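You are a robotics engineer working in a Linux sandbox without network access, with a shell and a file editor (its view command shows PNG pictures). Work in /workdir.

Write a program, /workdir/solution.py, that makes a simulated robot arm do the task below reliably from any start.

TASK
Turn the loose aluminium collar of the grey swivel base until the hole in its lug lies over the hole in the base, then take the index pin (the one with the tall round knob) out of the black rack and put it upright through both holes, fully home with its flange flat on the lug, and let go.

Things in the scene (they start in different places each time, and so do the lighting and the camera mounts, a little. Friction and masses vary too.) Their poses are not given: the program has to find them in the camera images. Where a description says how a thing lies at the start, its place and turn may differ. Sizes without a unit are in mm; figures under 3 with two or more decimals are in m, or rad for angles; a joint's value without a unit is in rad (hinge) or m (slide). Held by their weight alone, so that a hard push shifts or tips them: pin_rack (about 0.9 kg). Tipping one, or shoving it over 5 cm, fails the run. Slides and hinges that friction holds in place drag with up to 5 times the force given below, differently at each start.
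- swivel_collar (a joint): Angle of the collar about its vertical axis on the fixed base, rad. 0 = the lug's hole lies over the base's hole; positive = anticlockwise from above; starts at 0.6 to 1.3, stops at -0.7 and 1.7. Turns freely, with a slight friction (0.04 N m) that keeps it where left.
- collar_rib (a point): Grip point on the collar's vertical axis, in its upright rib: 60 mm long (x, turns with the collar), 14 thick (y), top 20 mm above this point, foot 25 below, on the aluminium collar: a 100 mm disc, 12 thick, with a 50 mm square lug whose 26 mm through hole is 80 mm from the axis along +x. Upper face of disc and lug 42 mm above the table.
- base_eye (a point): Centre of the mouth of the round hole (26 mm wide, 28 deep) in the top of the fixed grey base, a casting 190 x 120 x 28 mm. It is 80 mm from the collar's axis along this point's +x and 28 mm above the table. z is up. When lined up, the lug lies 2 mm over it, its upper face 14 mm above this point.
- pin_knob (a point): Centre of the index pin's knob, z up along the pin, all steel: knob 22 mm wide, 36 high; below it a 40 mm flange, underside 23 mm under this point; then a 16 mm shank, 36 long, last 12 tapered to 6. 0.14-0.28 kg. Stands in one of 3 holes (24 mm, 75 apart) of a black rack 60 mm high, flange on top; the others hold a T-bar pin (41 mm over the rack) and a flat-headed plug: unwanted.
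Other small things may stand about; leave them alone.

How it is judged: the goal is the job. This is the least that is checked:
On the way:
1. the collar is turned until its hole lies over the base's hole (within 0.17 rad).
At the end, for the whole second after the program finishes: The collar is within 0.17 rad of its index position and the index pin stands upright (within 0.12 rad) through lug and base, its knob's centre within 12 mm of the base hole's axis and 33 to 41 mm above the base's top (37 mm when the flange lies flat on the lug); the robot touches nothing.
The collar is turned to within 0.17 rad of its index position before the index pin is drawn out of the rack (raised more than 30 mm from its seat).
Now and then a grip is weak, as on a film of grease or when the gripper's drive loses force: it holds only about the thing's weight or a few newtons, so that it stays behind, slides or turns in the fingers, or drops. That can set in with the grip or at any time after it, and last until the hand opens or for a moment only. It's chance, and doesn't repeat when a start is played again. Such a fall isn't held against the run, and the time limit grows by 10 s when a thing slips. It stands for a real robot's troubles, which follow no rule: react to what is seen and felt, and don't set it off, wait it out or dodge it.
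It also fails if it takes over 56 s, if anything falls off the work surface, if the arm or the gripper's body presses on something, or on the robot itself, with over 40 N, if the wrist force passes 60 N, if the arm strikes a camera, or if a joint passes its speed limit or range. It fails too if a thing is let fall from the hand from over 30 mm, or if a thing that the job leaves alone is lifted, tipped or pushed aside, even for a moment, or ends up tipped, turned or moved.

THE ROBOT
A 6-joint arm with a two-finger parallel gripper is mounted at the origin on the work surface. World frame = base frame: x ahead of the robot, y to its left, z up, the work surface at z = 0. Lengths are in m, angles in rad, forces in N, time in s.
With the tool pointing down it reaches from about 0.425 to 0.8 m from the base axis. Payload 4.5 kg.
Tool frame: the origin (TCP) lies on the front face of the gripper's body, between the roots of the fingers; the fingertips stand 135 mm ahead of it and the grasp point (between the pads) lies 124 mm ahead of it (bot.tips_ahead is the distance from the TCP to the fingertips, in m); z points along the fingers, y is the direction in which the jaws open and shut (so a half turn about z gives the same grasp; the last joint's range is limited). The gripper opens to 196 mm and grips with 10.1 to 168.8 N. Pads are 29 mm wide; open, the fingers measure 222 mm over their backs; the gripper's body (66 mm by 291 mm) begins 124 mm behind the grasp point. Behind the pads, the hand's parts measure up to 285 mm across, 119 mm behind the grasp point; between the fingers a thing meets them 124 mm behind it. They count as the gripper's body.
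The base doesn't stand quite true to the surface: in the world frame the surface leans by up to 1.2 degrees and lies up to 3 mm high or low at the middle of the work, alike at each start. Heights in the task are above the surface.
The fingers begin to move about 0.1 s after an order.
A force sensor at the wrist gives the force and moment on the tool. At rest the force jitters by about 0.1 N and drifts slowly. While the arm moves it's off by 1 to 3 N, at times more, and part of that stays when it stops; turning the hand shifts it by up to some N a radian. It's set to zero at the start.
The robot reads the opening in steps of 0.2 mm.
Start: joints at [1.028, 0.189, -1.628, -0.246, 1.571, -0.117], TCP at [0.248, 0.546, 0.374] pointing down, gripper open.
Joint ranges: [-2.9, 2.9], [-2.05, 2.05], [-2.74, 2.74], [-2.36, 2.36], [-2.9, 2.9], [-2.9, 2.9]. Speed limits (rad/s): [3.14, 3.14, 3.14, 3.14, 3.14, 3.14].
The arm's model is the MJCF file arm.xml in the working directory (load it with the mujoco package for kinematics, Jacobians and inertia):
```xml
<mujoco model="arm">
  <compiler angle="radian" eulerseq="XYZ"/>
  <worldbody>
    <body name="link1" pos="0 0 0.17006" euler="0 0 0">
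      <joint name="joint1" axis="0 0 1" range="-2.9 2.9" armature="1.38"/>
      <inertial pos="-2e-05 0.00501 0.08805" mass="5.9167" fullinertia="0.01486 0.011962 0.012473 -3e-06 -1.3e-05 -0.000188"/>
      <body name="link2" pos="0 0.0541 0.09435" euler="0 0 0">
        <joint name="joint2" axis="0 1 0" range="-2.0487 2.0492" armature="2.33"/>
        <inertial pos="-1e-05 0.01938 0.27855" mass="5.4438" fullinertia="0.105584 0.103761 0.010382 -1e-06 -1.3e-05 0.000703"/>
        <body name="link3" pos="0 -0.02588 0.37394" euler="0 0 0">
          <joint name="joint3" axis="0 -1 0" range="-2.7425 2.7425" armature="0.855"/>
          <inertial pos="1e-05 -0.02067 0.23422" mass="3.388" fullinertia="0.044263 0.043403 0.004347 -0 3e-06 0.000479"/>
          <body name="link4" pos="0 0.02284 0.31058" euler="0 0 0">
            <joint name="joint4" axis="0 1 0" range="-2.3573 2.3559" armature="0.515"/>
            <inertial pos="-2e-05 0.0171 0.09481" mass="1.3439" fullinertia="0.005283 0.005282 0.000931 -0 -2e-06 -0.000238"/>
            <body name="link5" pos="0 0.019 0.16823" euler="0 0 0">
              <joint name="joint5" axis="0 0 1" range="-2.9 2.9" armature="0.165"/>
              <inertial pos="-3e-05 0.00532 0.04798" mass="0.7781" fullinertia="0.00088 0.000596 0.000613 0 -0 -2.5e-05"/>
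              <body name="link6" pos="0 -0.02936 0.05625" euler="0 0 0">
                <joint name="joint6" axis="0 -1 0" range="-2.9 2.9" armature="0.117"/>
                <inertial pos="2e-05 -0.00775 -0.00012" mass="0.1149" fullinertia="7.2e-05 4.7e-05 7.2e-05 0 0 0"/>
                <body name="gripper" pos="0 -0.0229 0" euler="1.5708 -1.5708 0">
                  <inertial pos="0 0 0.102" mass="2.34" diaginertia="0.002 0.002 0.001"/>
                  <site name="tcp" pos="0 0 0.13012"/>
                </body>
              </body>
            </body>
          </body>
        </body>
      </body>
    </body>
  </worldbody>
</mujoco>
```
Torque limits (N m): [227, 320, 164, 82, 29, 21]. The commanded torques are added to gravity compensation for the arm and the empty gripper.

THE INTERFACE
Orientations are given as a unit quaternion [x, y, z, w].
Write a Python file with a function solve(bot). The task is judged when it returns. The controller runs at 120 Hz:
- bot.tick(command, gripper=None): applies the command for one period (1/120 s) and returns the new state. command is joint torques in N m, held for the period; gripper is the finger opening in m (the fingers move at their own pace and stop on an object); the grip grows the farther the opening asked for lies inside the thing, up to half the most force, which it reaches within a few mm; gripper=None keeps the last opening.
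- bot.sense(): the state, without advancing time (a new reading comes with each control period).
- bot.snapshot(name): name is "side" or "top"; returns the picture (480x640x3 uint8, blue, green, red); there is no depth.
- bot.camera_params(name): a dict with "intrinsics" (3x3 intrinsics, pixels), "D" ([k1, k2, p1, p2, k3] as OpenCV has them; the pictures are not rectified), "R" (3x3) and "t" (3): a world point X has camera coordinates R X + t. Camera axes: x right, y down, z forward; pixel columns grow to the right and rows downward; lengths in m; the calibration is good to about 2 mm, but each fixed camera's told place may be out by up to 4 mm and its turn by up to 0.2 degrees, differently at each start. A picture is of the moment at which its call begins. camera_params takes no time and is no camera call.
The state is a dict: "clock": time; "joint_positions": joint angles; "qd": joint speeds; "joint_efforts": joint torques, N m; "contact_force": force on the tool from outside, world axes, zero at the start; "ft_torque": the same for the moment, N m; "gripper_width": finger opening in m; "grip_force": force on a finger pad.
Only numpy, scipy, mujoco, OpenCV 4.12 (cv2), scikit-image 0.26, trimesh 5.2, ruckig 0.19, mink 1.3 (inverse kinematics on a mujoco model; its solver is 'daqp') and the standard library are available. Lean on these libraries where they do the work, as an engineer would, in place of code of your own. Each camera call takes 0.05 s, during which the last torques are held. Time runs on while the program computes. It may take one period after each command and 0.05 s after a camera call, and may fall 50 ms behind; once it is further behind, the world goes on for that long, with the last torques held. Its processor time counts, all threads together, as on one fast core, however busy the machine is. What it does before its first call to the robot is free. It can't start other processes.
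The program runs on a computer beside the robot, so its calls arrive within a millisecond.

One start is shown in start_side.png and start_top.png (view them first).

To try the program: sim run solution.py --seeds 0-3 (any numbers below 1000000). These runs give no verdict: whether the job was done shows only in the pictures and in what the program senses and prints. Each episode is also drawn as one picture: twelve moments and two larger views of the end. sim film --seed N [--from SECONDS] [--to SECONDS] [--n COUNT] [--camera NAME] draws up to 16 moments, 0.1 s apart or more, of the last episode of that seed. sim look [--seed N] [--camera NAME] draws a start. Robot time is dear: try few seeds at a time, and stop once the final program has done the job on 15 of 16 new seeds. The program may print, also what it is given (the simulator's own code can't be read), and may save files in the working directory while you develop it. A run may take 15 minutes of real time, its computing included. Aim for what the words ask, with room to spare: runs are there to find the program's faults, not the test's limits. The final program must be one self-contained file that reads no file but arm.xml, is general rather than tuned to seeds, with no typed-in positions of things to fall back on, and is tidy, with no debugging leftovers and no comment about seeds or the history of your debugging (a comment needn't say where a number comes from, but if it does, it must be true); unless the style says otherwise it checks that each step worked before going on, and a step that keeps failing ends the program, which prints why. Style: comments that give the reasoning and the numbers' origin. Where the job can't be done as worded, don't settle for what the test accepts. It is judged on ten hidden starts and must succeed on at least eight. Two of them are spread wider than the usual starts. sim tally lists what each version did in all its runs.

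View /workdir/start_side.png

View /workdir/start_top.png

```bash
cd /workdir; ls -la; sim --help; cat arm.xml | head -5; nproc
```

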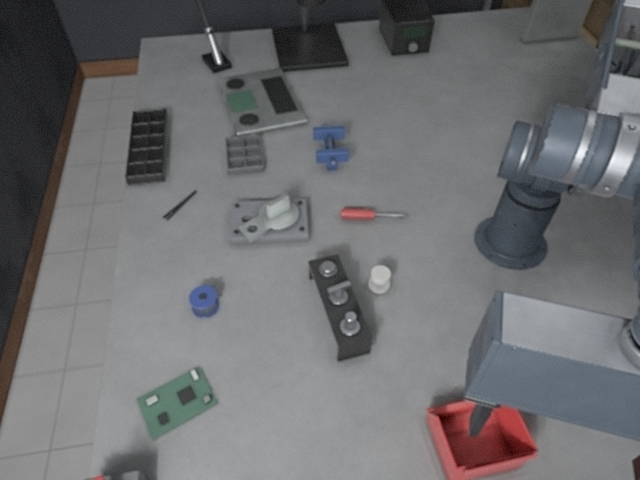

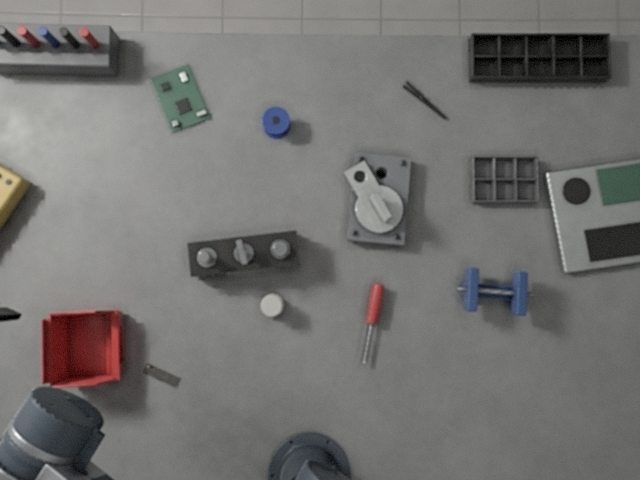

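```text
total 760
drwxr-xr-x  3 agent agent   4096 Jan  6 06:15 .
drwxr-xr-x 23 root  root    4096 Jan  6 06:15 ..
-rw-r--r--  1 agent agent   2099 Jan  1  1970 arm.xml
drwxr-xr-x  2 agent agent   4096 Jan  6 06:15 pics
-rw-r--r--  1 agent agent 384954 Jan  1  1970 start_side.png
-rw-r--r--  1 agent agent 373343 Jan  1  1970 start_top.png
usage: sim [-h] {run,look,film,tally} ...

positional arguments:
  {run,look,film,tally}

options:
  -h, --help            show this help message and exit
<mujoco model="arm">
  <compiler angle="radian" eulerseq="XYZ"/>
  <worldbody>
    <body name="link1" pos="0 0 0.17006" euler="0 0 0">
      <joint name="joint1" axis="0 0 1" range="-2.9 2.9" armature="1.38"/>
4
```

```bash
cd /workdir; for c in run look film tally; do sim $c --help; done; ls pics; python -c "
import cv2
for n,b in (('top',(170,130,430,330)),('side',(200,170,420,370))):
    im=cv2.imread(f'start_{n}.png')[b[1]:b[3],b[0]:b[2]]
    cv2.imwrite(f'/tmp/{n}.png',cv2.resize(im,None,fx=5,fy=5,interpolation=cv2.INTER_CUBIC))
"
```

View /tmp/top.png

View /tmp/side.png

```text
usage: sim run [-h] [--seeds SEEDS] [--film] program

positional arguments:
  program

options:
  -h, --help     show this help message and exit
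  --seeds SEEDS
  --film
usage: sim look [-h] [--seed SEED] [--camera CAMERA]

options:
  -h, --help       show this help message and exit
  --seed SEED
  --camera CAMERA
usage: sim film [-h] [--seed SEED] [--from START] [--to STOP] [--n N]
                [--camera CAMERA]

options:
  -h, --help       show this help message and exit
  --seed SEED
  --from START
  --to STOP
  --n N
  --camera CAMERA
usage: sim tally [-h] [program]

positional arguments:
  program

options:
  -h, --help  show this help message and exit
```

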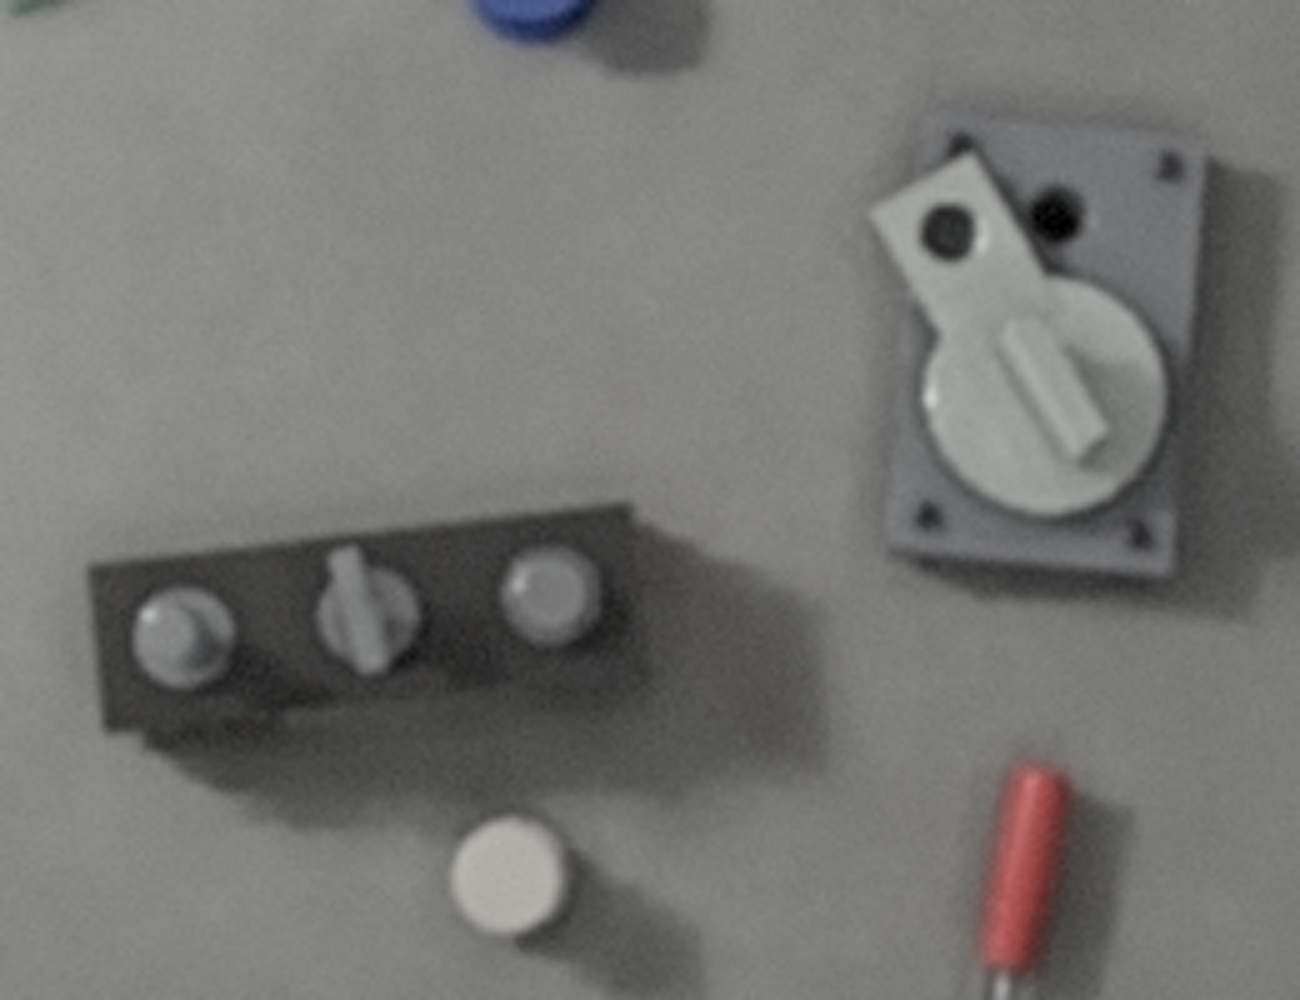

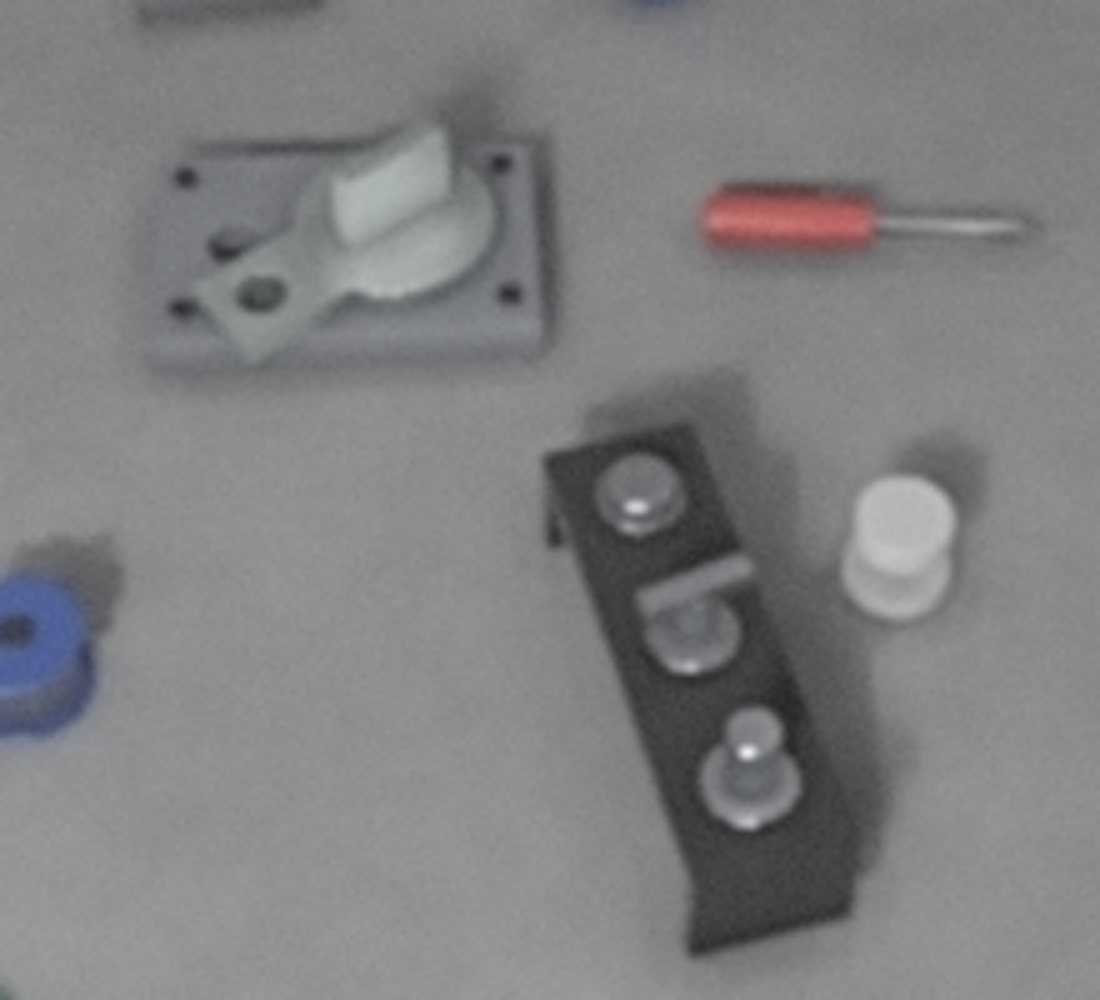

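```bash
cd /workdir; time sim look --seed 1; sim look --seed 2 --camera top; ls -la pics
```

```text
picture: /workdir/pics/look_1.png
picture: /workdir/pics/look_2.png
total 744
drwxr-xr-x 2 agent agent   4096 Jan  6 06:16 .
drwxr-xr-x 3 agent agent   4096 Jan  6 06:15 ..
-rw-r--r-- 1 agent agent 388875 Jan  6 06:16 look_1.png
-rw-r--r-- 1 agent agent 361474 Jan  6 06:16 look_2.png

real	0m2.346s
user	0m0.037s
sys	0m0.000s
```

```bash
cd /workdir; mkdir -p data; for s in $(seq 0 39); do for c in top side; do sim look --seed $s --camera $c >/dev/null; cp pics/look_$s.png data/look_${s}_$c.png; done; done; python -c "
import cv2,numpy as np
for c in ('top','side'):
  ims=[cv2.imread(f'data/look_{s}_{c}.png') for s in range(12)]
  print(ims[0].shape)
  cv2.imwrite(f'/tmp/{c}.png',np.vstack([np.hstack(ims[i:i+3]) for i in range(0,12,3)]))
"
```

View /tmp/top.png

View /tmp/side.png

```text
cp: cannot stat 'pics/look_0.png': No such file or directory
cp: cannot stat 'pics/look_0.png': No such file or directory
[ WARN:0@0.009] global loadsave.cpp:275 findDecoder imread_('data/look_0_top.png'): can't open/read file: check file path/integrity
Traceback (most recent call last):
  File "<string>", line 5, in <module>
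    print(ims[0].shape)
          ^^^^^^^^^^^^
AttributeError: 'NoneType' object has no attribute 'shape'
```

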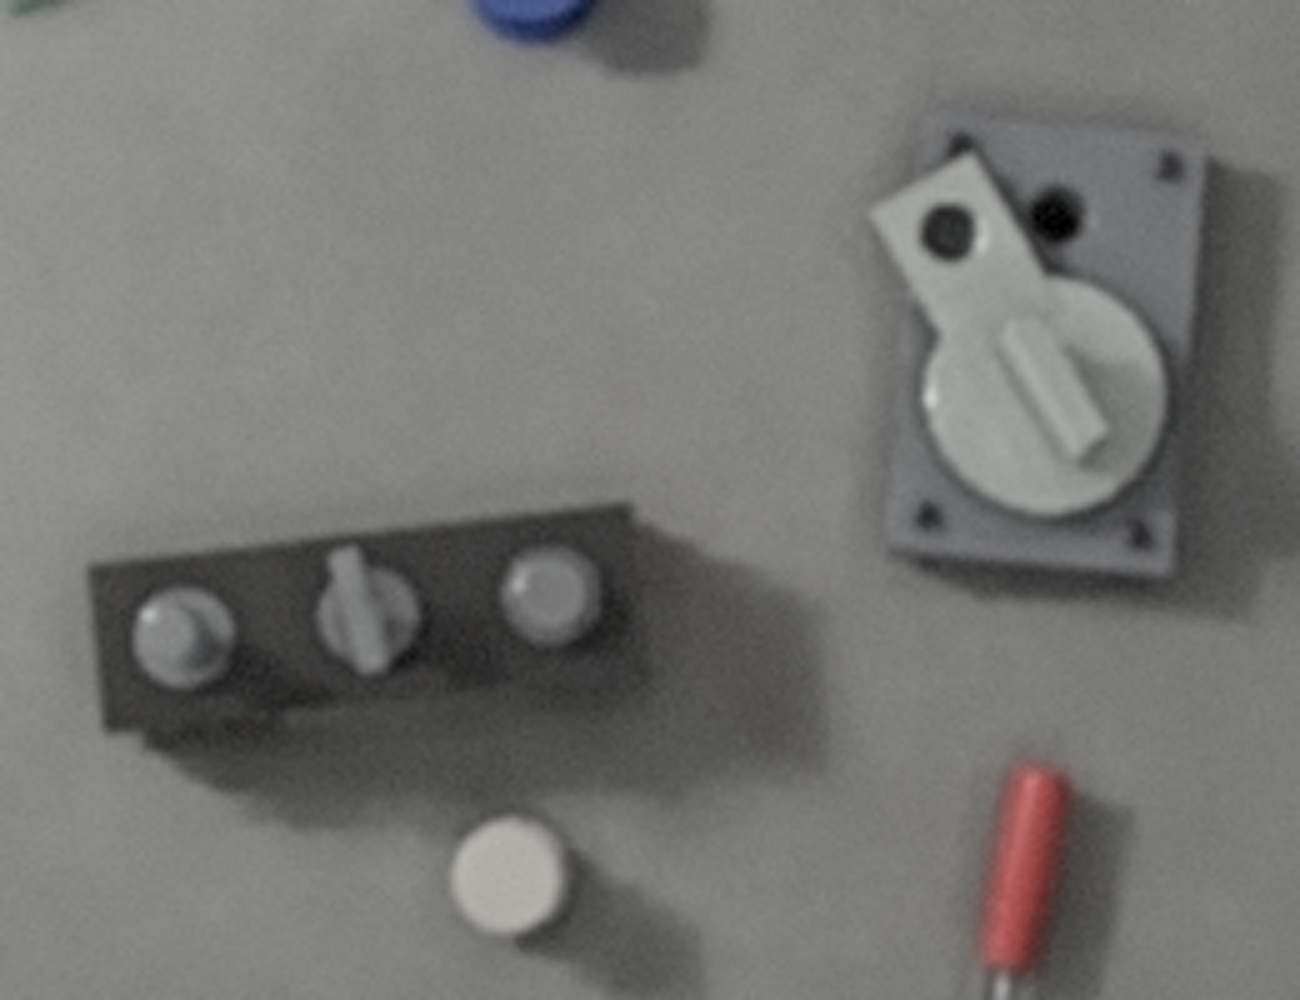

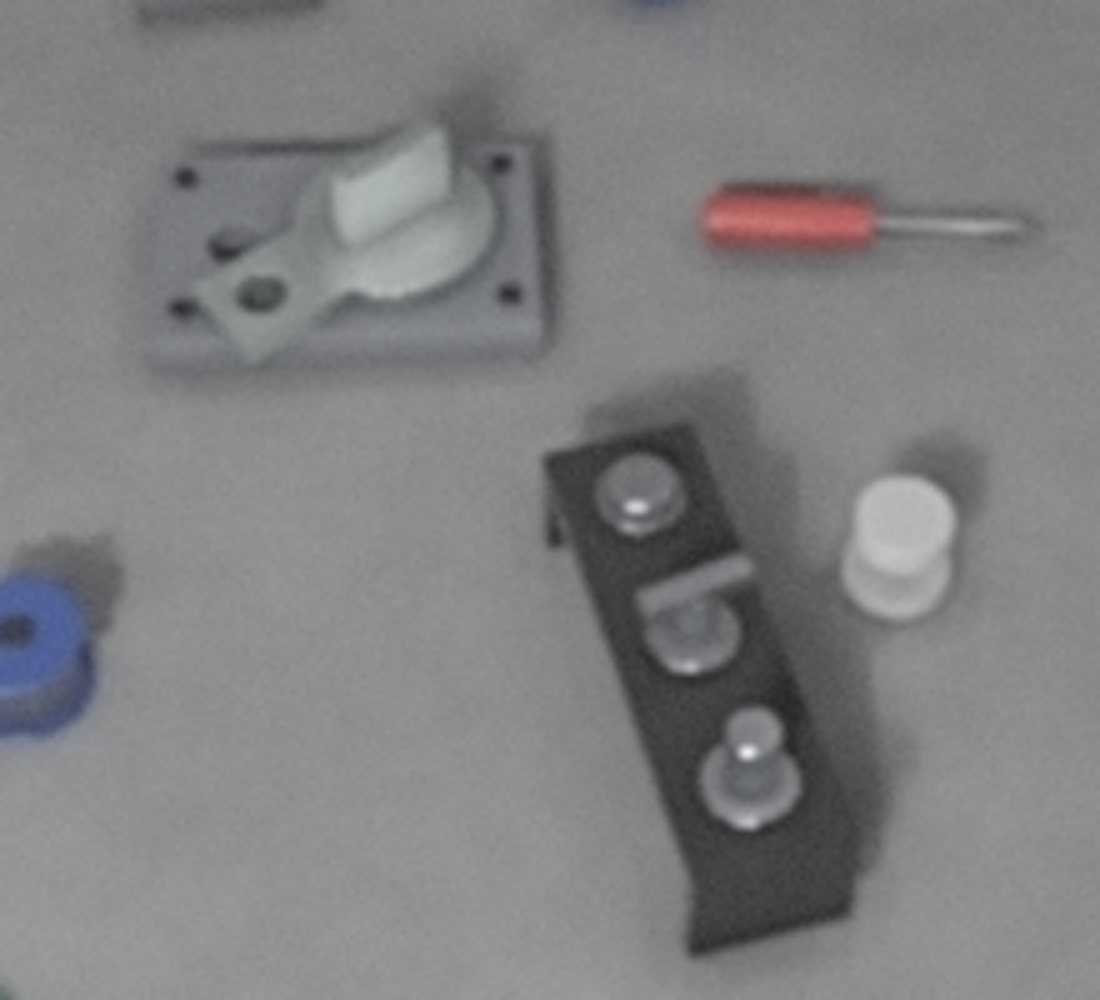

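```bash
cd /workdir; sim look --seed 0; ls data | wc -l; python -c "
import cv2,numpy as np
for c in ('top','side'):
  ims=[cv2.imread(f'data/look_{s}_{c}.png') for s in range(1,13)]
  print(ims[0].shape)
  cv2.imwrite(f'/tmp/{c}.png',np.vstack([np.hstack(ims[i:i+3]) for i in range(0,12,3)]))
"
```

View /tmp/top.png

View /tmp/side.png

```text
picture: /workdir/pics/look_83.png
78
(480, 640, 3)
(480, 640, 3)
```

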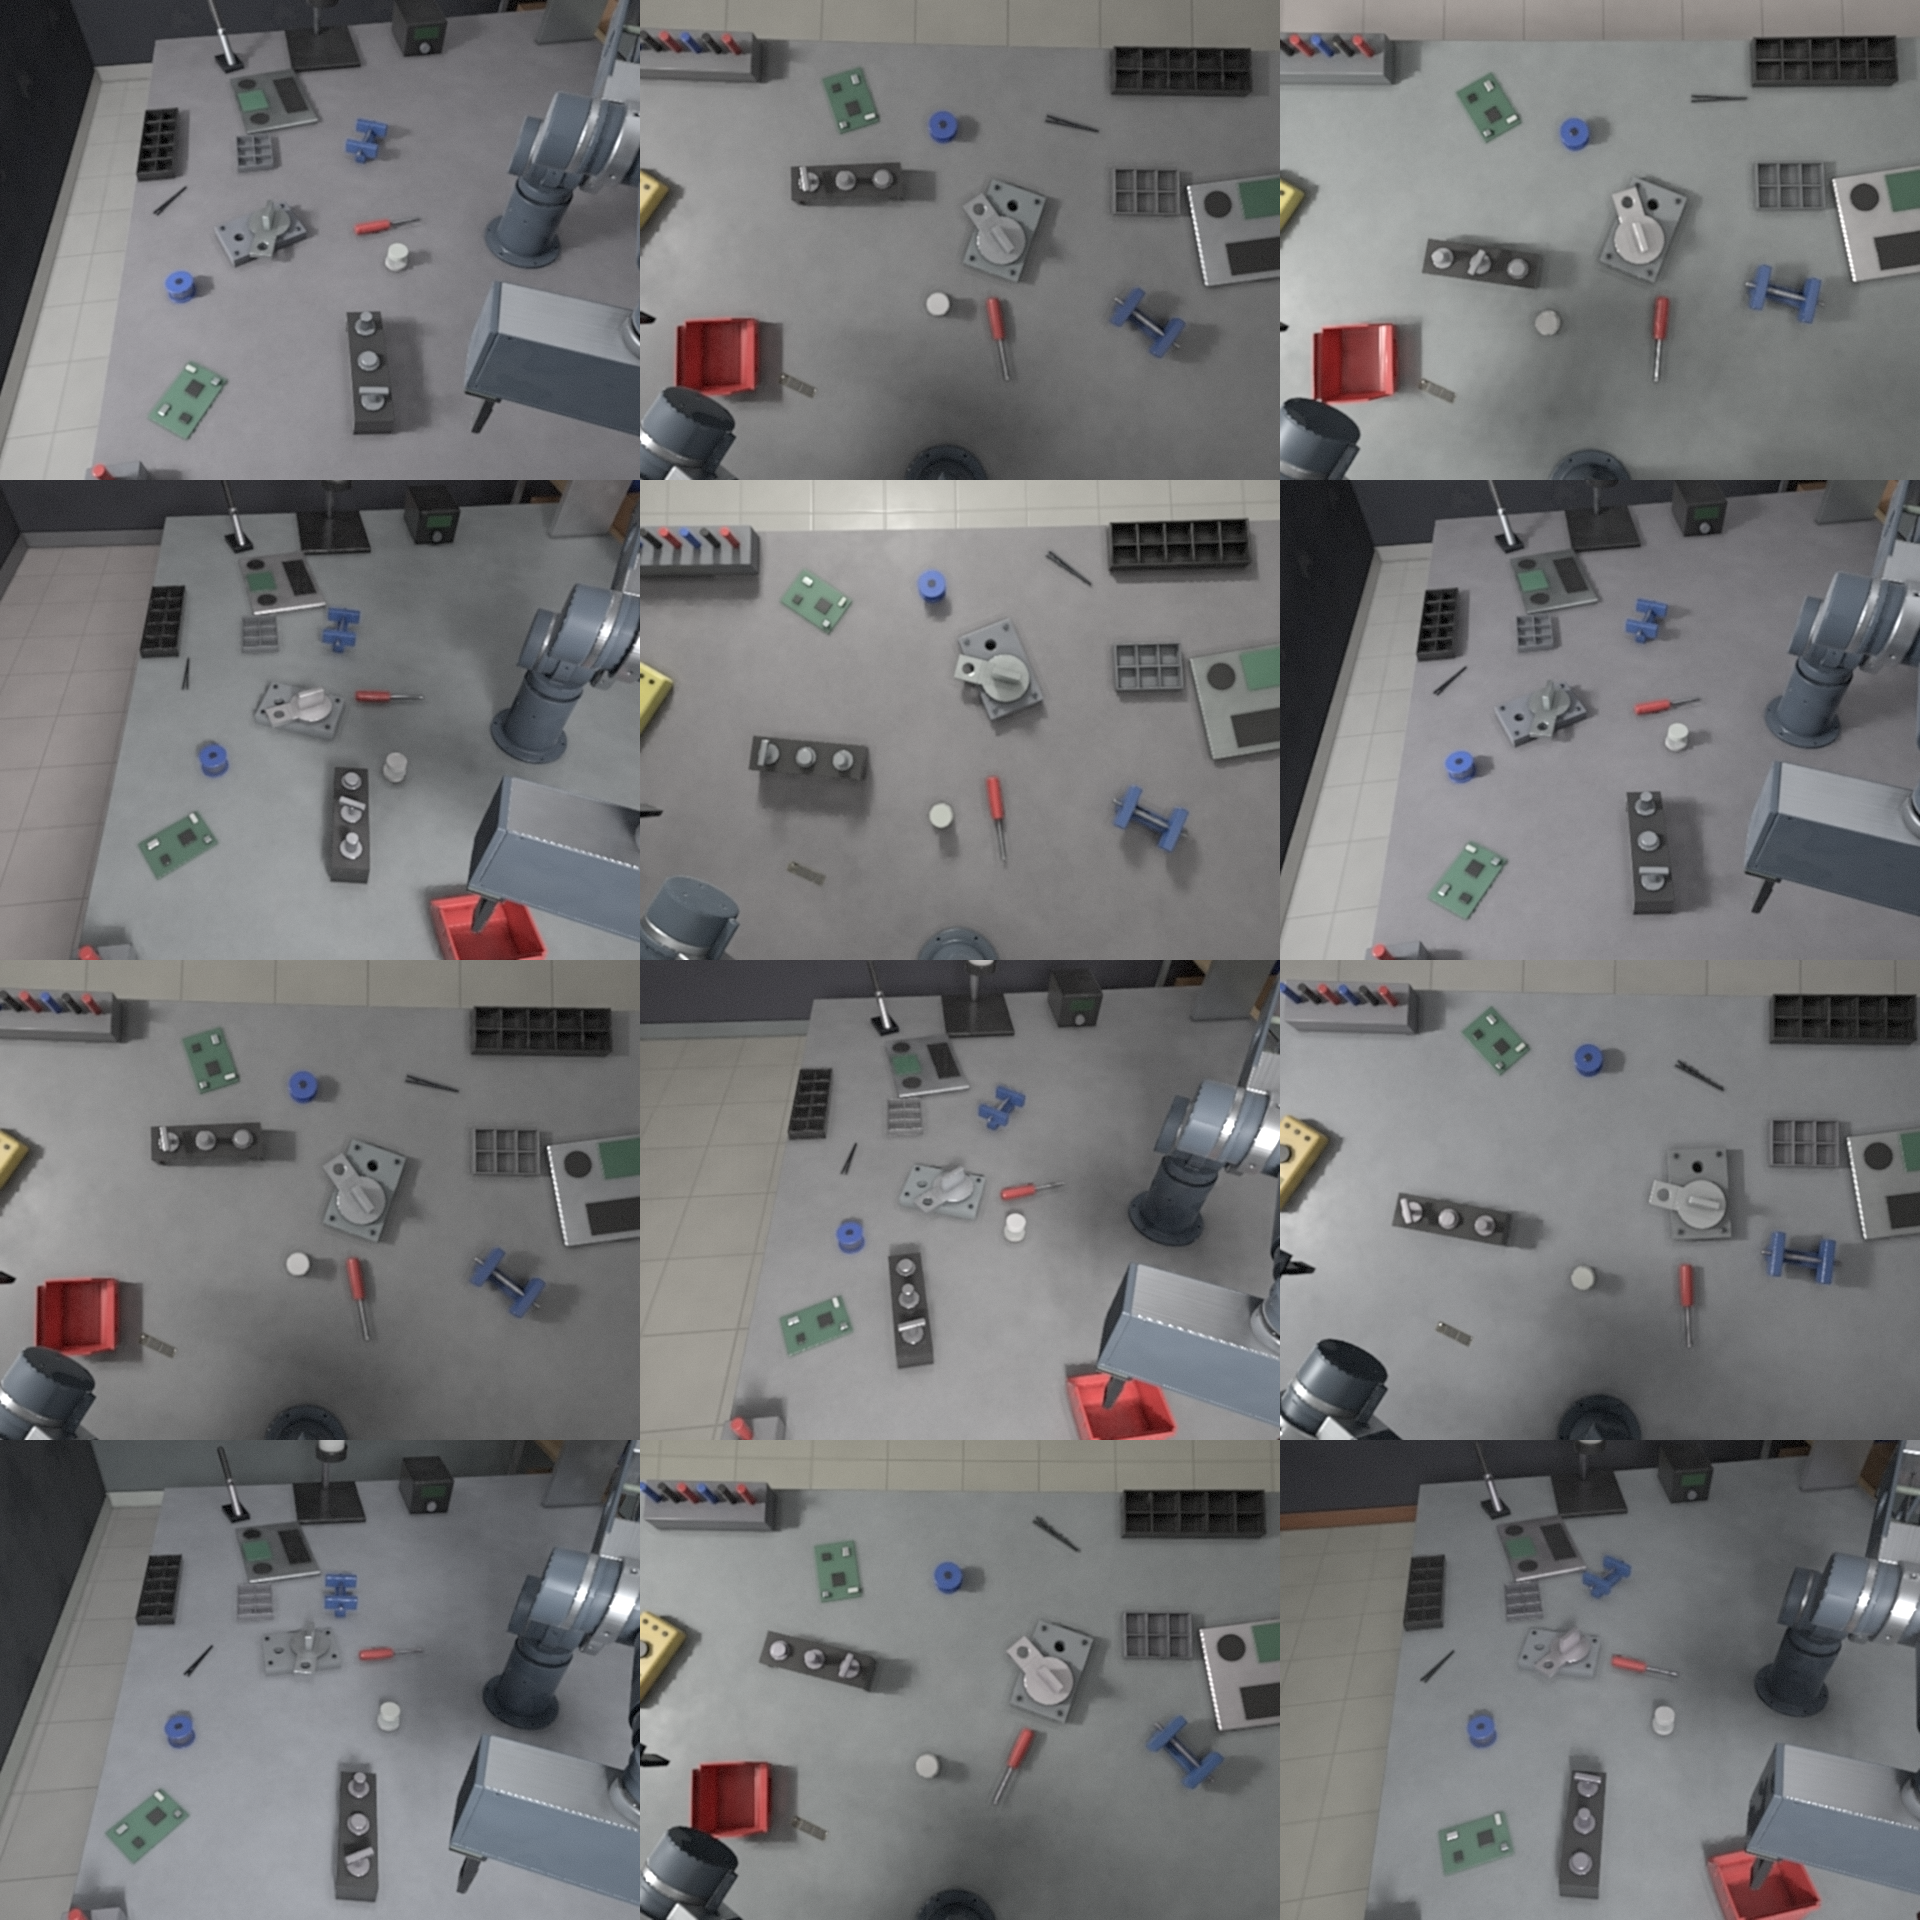

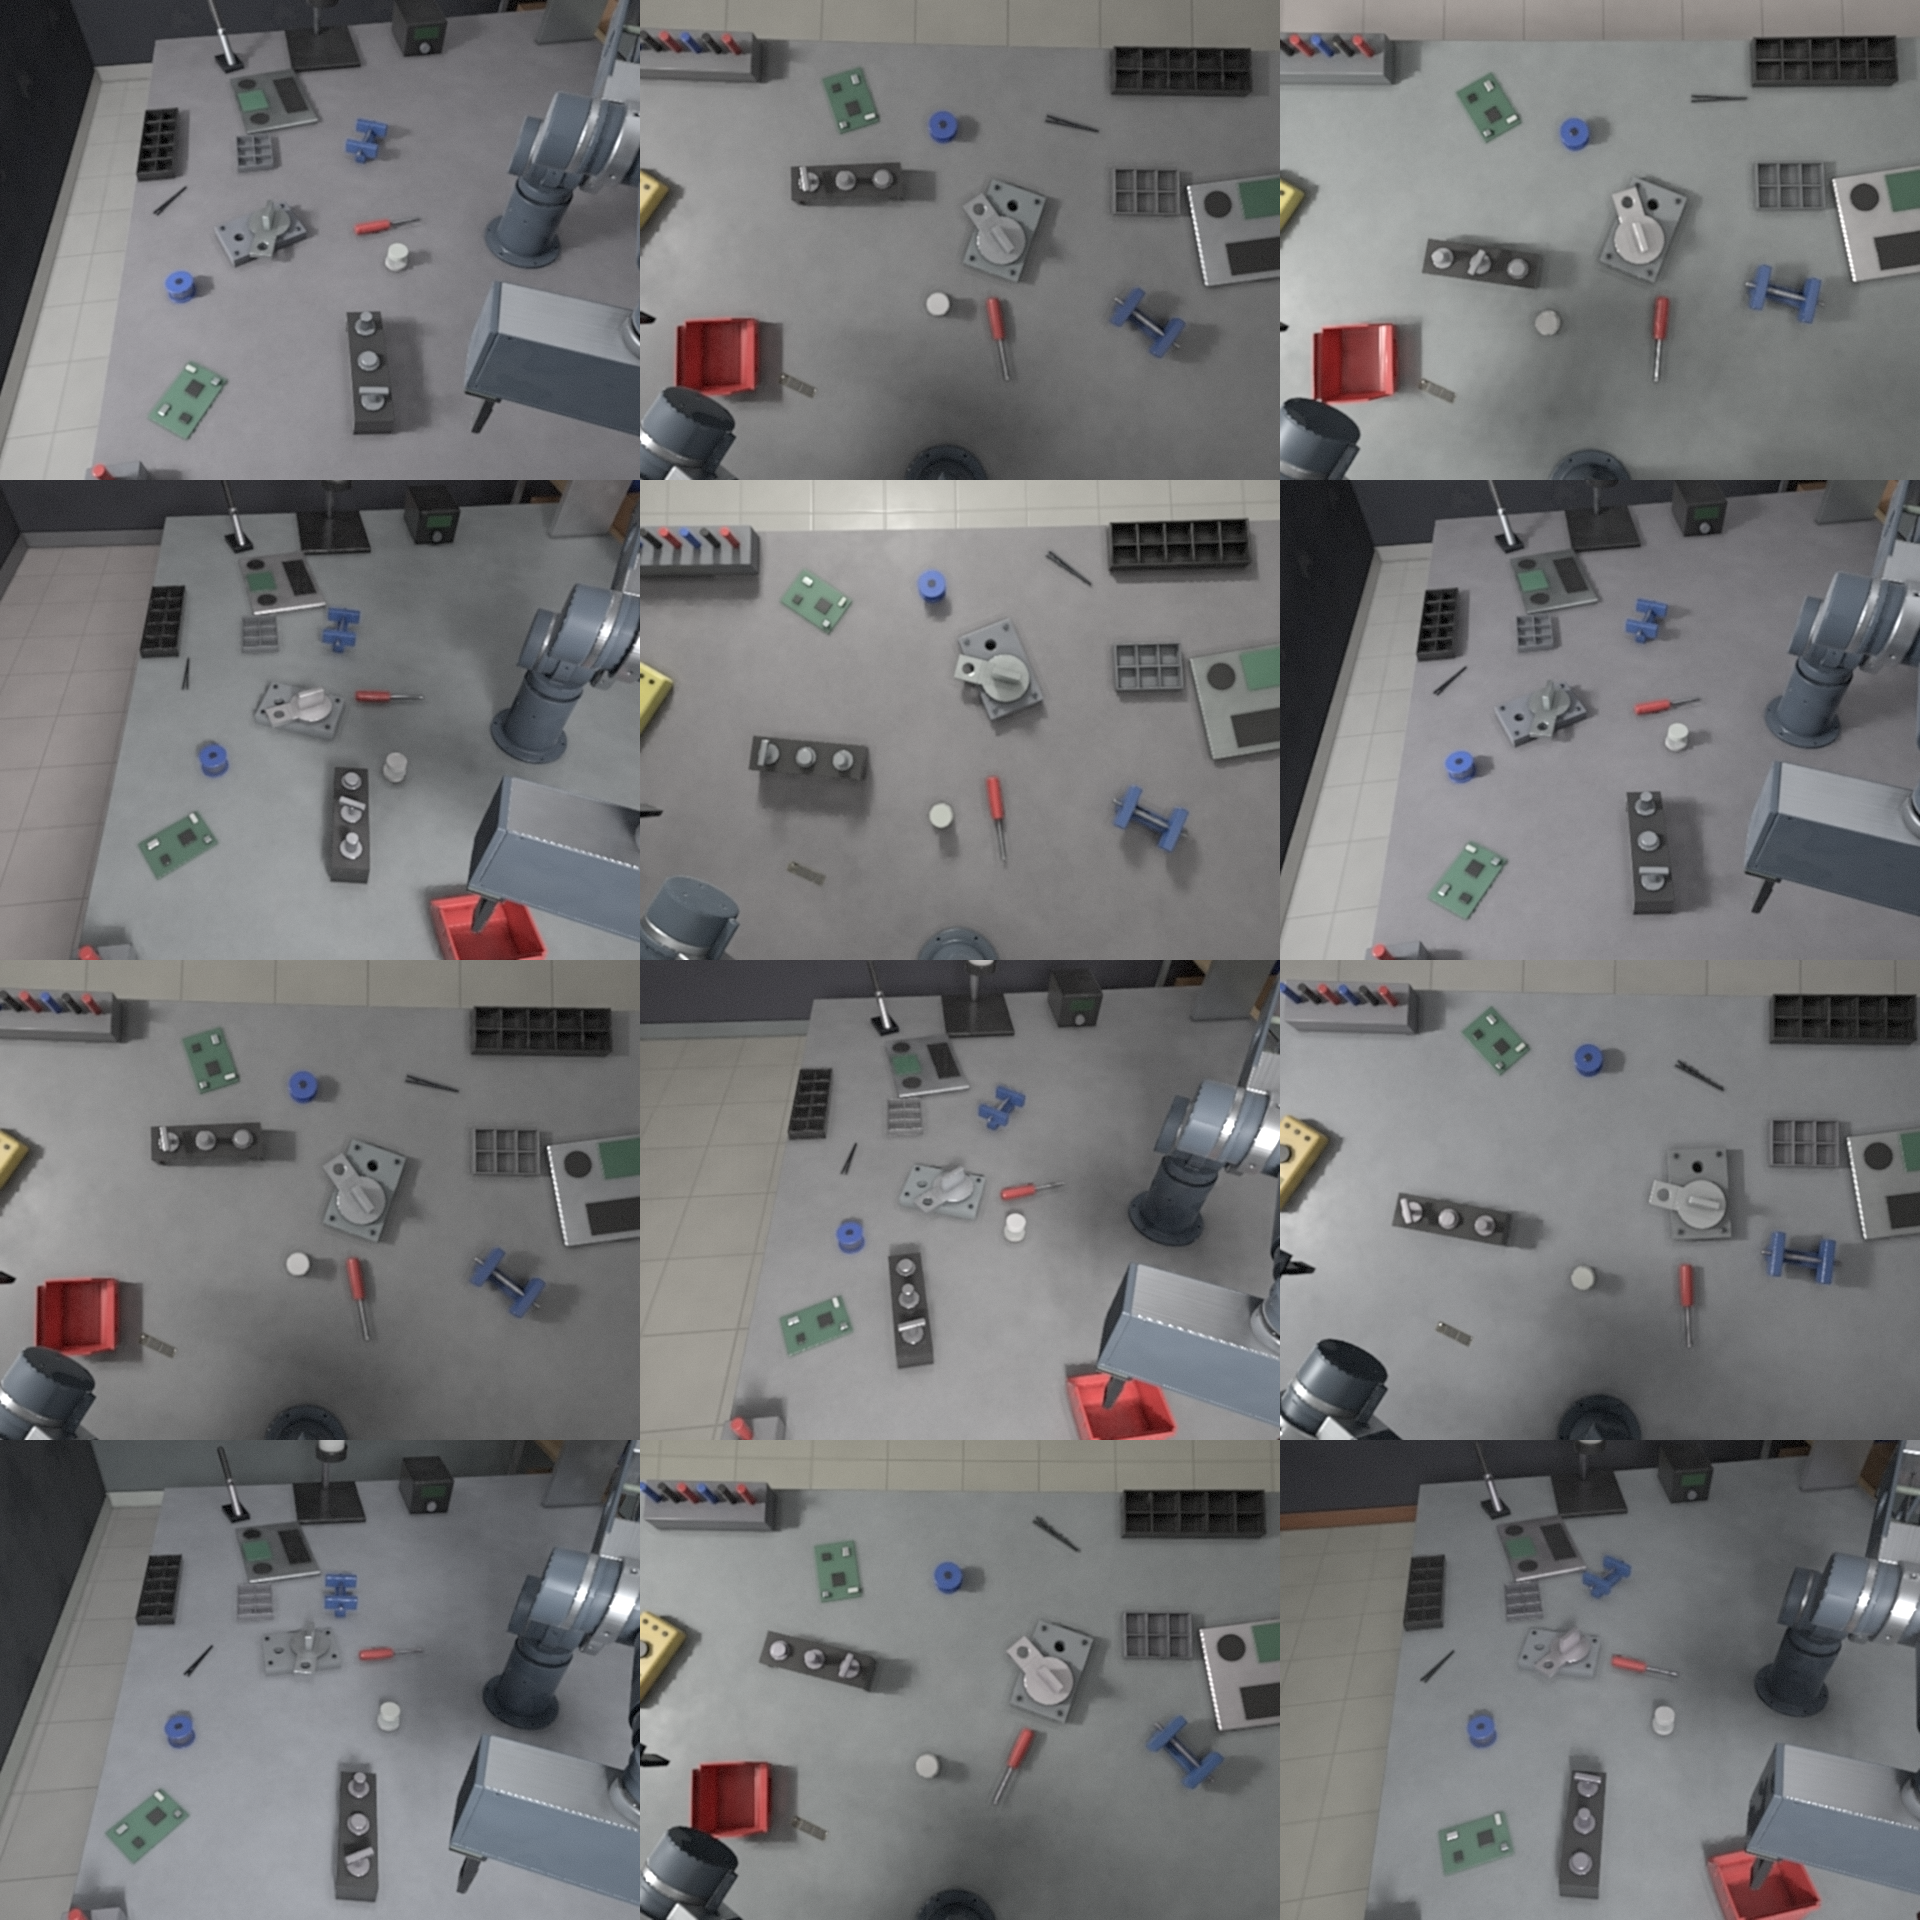

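```bash
cd /workdir; rm data/*; for s in $(seq 0 39); do cp pics/look_$((3+2*s)).png data/look_${s}_top.png; cp pics/look_$((4+2*s)).png data/look_${s}_side.png; done
cat > capture.py <<'E'
import numpy as np, pickle, time, os, glob
def solve(bot):
    s=bot.sense()
    d={'s':s,'cam':{n:bot.camera_params(n) for n in ('top','side')}}
    d['im']={n:[bot.snapshot(n) for _ in range(4)] for n in ('top','side')}
    d['s2']=bot.sense()
    print(d['s'],d['s2'],d['cam'],bot.tips_ahead)
    pickle.dump(d,open(f'data/cap_{time.time_ns()}.pkl','wb'))
E
time sim run capture.py --seeds 0-1; ls data/*.pkl
```

```text
seed 0: ran (1.7 s)
  peaks (forces smoothed over 0.04 s; joint_speed as a share of its limit): {'wrist_N': 0.07, 'joint_speed': 0.0}
  printed:
    {'clock': 0.0, 'joint_positions': array([ 1.02798101,  0.18926564, -1.62873383, -0.24561534,  1.57079947,
           -0.11705005]), 'qd': array([ 9.02976703e-04, -5.22292250e-04, -1.82105285e-03, -7.55639442e-04,
           -1.50260021e-03, -5.90118354e-05]), 'joint_efforts': array([-1.40517122e-02, -3.71271217e+01,  2.92847839e+01, -8.22349462e+00,
            3.34564005e-03,  1.44021697e-03]), 'contact_force': array([0., 0., 0.]), 'ft_torque': array([-6.61017673e-05, -9.30072984e-04,  5.62610821e-04]), 'grip_force': 0.0, 'gripper_width': 0.196425} {'clock': 0.4, 'joint_positions': array([ 1.02802172,  0.18925354, -1.62877153, -0.2456205 ,  1.5707742 ,
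           -0.11697213]), 'qd': array([-0.00010999, -0.00112662,  0.00019794,  0.00081291, -0.0007626 ,
           -0.00107741]), 'joint_efforts': array([-2.16632481e-02, -3.74537800e+01,  2.94414894e+01, -8.32774835e+00,
            7.95274209e-03,  6.56973230e-04]), 'contact_force': array([ 0.05109172,  0.05770624, -0.04333577]), 'ft_torque': array([-0.00790638,  0.00382756, -0.00227739]), 'grip_force': 0.0, 'gripper_width': 0.196425} {'top': {'intrinsics': array([[577.21317112,   0.        , 321.10572925],
           [  0.        , 577.21317112, 237.93953889],
           [  0.        ,   0.        ,   1.        ]]), 'D': array([0.04390694, 0.        , 0.        , 0.        , 0.        ]), 'R': array([[-0.00590079, -0.99994907,  0.00818768],
           [-0.99329213,  0.00491556, -0.11552739],
           [ 0.11548126, -0.00881446, -0.99327055]]), 't': array([-0.02057929,  0.51277445,  1.15844915])}, 'side': {'intrinsics': array([[513.27472767,   0.        , 311.23202531],
           [  0.        , 513.27472767, 238.41143968],
           [  0.        ,   0.        ,   1.        ]]), 'D': array([0.03613226, 0.        , 0.        , 0.        , 0.        ]), 'R': array([[-0.9956577 ,  0.09176422,  0.01565512],
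           [ 0.05706181,  0.73449346, -0.67621247],
           [-0.07355069, -0.67238284, -0.7365403 ]]), 't': array([0.50786652, 0.03910727, 1.22002292])}} 0.1352
seed 1: ran (1.7 s)
  peaks (forces smoothed over 0.04 s; joint_speed as a share of its limit): {'wrist_N': 0.07, 'joint_speed': 0.0}
  printed:
    {'clock': 0.0, 'joint_positions': array([ 1.02800432,  0.189287  , -1.62876633, -0.24563854,  1.57080605,
           -0.1169884 ]), 'qd': array([-3.38406553e-04,  3.52796369e-04, -1.55628720e-03, -8.32294937e-05,
            1.95178190e-03,  1.50732875e-03]), 'joint_efforts': array([-1.32825824e-02, -3.71317726e+01,  2.92865393e+01, -8.22296790e+00,
            7.26495429e-03,  3.32437460e-03]), 'contact_force': array([0., 0., 0.]), 'ft_torque': array([0.01078007, 0.0071863 , 0.00406205]), 'grip_force': 0.0, 'gripper_width': 0.196425} {'clock': 0.4, 'joint_positions': array([ 1.02799265,  0.18929716, -1.62875622, -0.24560028,  1.57079053,
           -0.11703609]), 'qd': array([ 5.36127281e-04,  5.12512633e-04, -7.96185338e-04, -5.43728304e-04,
            1.71500188e-03, -7.42376024e-05]), 'joint_efforts': array([-2.07830412e-02, -3.74520593e+01,  2.94359745e+01, -8.32954185e+00,
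            5.94767015e-03,  3.85315866e-03]), 'contact_force': array([ 0.13117461,  0.00774351, -0.11439664]), 'ft_torque': array([ 0.0039651 ,  0.00784311, -0.00732065]), 'grip_force': 0.0, 'gripper_width': 0.196425} {'top': {'intrinsics': array([[577.21317112,   0.        , 321.10572925],
           [  0.        , 577.21317112, 237.93953889],
           [  0.        ,   0.        ,   1.        ]]), 'D': array([0.04390694, 0.        , 0.        , 0.        , 0.        ]), 'R': array([[-0.02010574, -0.99978937,  0.00412091],
           [-0.99201628,  0.01943584, -0.1246032 ],
           [ 0.12449686, -0.00659325, -0.9921981 ]]), 't': array([-7.64697177e-04,  5.11237989e-01,  1.17817566e+00])}, 'side': {'intrinsics': array([[513.27472767,   0.        , 311.23202531],
           [  0.        , 513.27472767, 238.41143968],
           [  0.        ,   0.        ,   1.        ]]), 'D': array([0.03613226, 0.        , 0.        , 0.        , 0.        ]), 'R': array([[-0.99178817,  0.12720101, -0.0132712 ],
           [ 0.10315352,  0.73428706, -0.67095594],
           [-0.07560141, -0.66681513, -0.74137845]]), 't': array([0.50357823, 0.00586421, 1.24169146])}} 0.1352
2 run
data/cap_1799216326384423304.pkl
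data/cap_1799216326579333444.pkl

real	0m3.919s
user	0m0.031s
sys	0m0.004s
```

```bash
cd /workdir; sed -i '/print(/d' capture.py; sim run capture.py --seeds 2-19 | tail -3; python - <<'E'
import glob,pickle,cv2,numpy as np,os
for f in sorted(glob.glob('data/cap_*.pkl')):
    d=pickle.load(open(f,'rb'))
    im=d['im']['top'][0].astype(float)
    e=[np.abs(im-cv2.imread(f'data/look_{s}_top.png')).mean() for s in range(40)]
    s=int(np.argmin(e)); os.rename(f,f'data/s{s}.pkl')
    print(s,round(min(e),2),np.std(im-d['im']['top'][1]).round(2),[(-c['R'].T@c['t']).round(3) for c in d['cam'].values()])
E
python -c "
import mujoco;print(mujoco.__version__)
import os
"; MUJOCO_GL=osmesa python -c "
import mujoco
m=mujoco.MjModel.from_xml_path('/workdir/arm.xml');r=mujoco.Renderer(m);print('ok')" 2>&1 | tail -1
```

```text
seed 19: ran (1.7 s)
  peaks (forces smoothed over 0.04 s; joint_speed as a share of its limit): {'wrist_N': 0.07, 'joint_speed': 0.0}
18 run
0 0.0 2.53 [array([ 0.375, -0.013,  1.21 ]), array([0.593, 0.745, 0.917])]
1 0.0 2.5 [array([ 0.36 , -0.003,  1.233]), array([0.593, 0.76 , 0.931])]
3 0.0 2.69 [array([ 0.383, -0.002,  1.237]), array([0.573, 0.767, 0.917])]
5 0.0 2.83 [array([0.369, 0.01 , 1.224]), array([0.577, 0.757, 0.936])]
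2 0.0 2.83 [array([0.37 , 0.015, 1.236]), array([0.588, 0.762, 0.953])]
4 0.0 2.75 [array([ 0.361, -0.016,  1.237]), array([0.608, 0.733, 0.946])]
7 0.0 2.63 [array([ 0.358, -0.011,  1.216]), array([0.575, 0.74 , 0.936])]
6 0.0 2.92 [array([ 0.397, -0.017,  1.225]), array([0.594, 0.744, 0.929])]
8 0.0 2.82 [array([0.391, 0.007, 1.227]), array([0.608, 0.748, 0.954])]
9 0.0 2.63 [array([ 0.369, -0.004,  1.236]), array([0.607, 0.761, 0.94 ])]
11 0.0 2.6 [array([ 0.368, -0.01 ,  1.242]), array([0.599, 0.743, 0.957])]
10 0.0 2.88 [array([ 0.396, -0.011,  1.243]), array([0.61 , 0.762, 0.955])]
12 0.0 2.61 [array([0.38 , 0.004, 1.226]), array([0.577, 0.763, 0.948])]
13 0.0 2.75 [array([ 0.394, -0.006,  1.238]), array([0.58 , 0.752, 0.946])]
14 0.0 2.86 [array([ 0.391, -0.004,  1.229]), array([0.585, 0.742, 0.935])]
15 0.0 2.55 [array([0.366, 0.002, 1.236]), array([0.588, 0.756, 0.947])]
16 0.0 2.65 [array([ 0.372, -0.025,  1.234]), array([0.611, 0.735, 0.922])]
17 0.0 2.59 [array([0.399, 0.009, 1.222]), array([0.59 , 0.737, 0.919])]
19 0.0 2.81 [array([ 0.392, -0.011,  1.232]), array([0.591, 0.745, 0.941])]
18 0.0 2.74 [array([ 0.38 , -0.019,  1.237]), array([0.582, 0.754, 0.95 ])]
3.10.0
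AttributeError: 'NoneType' object has no attribute 'glGetError'
```

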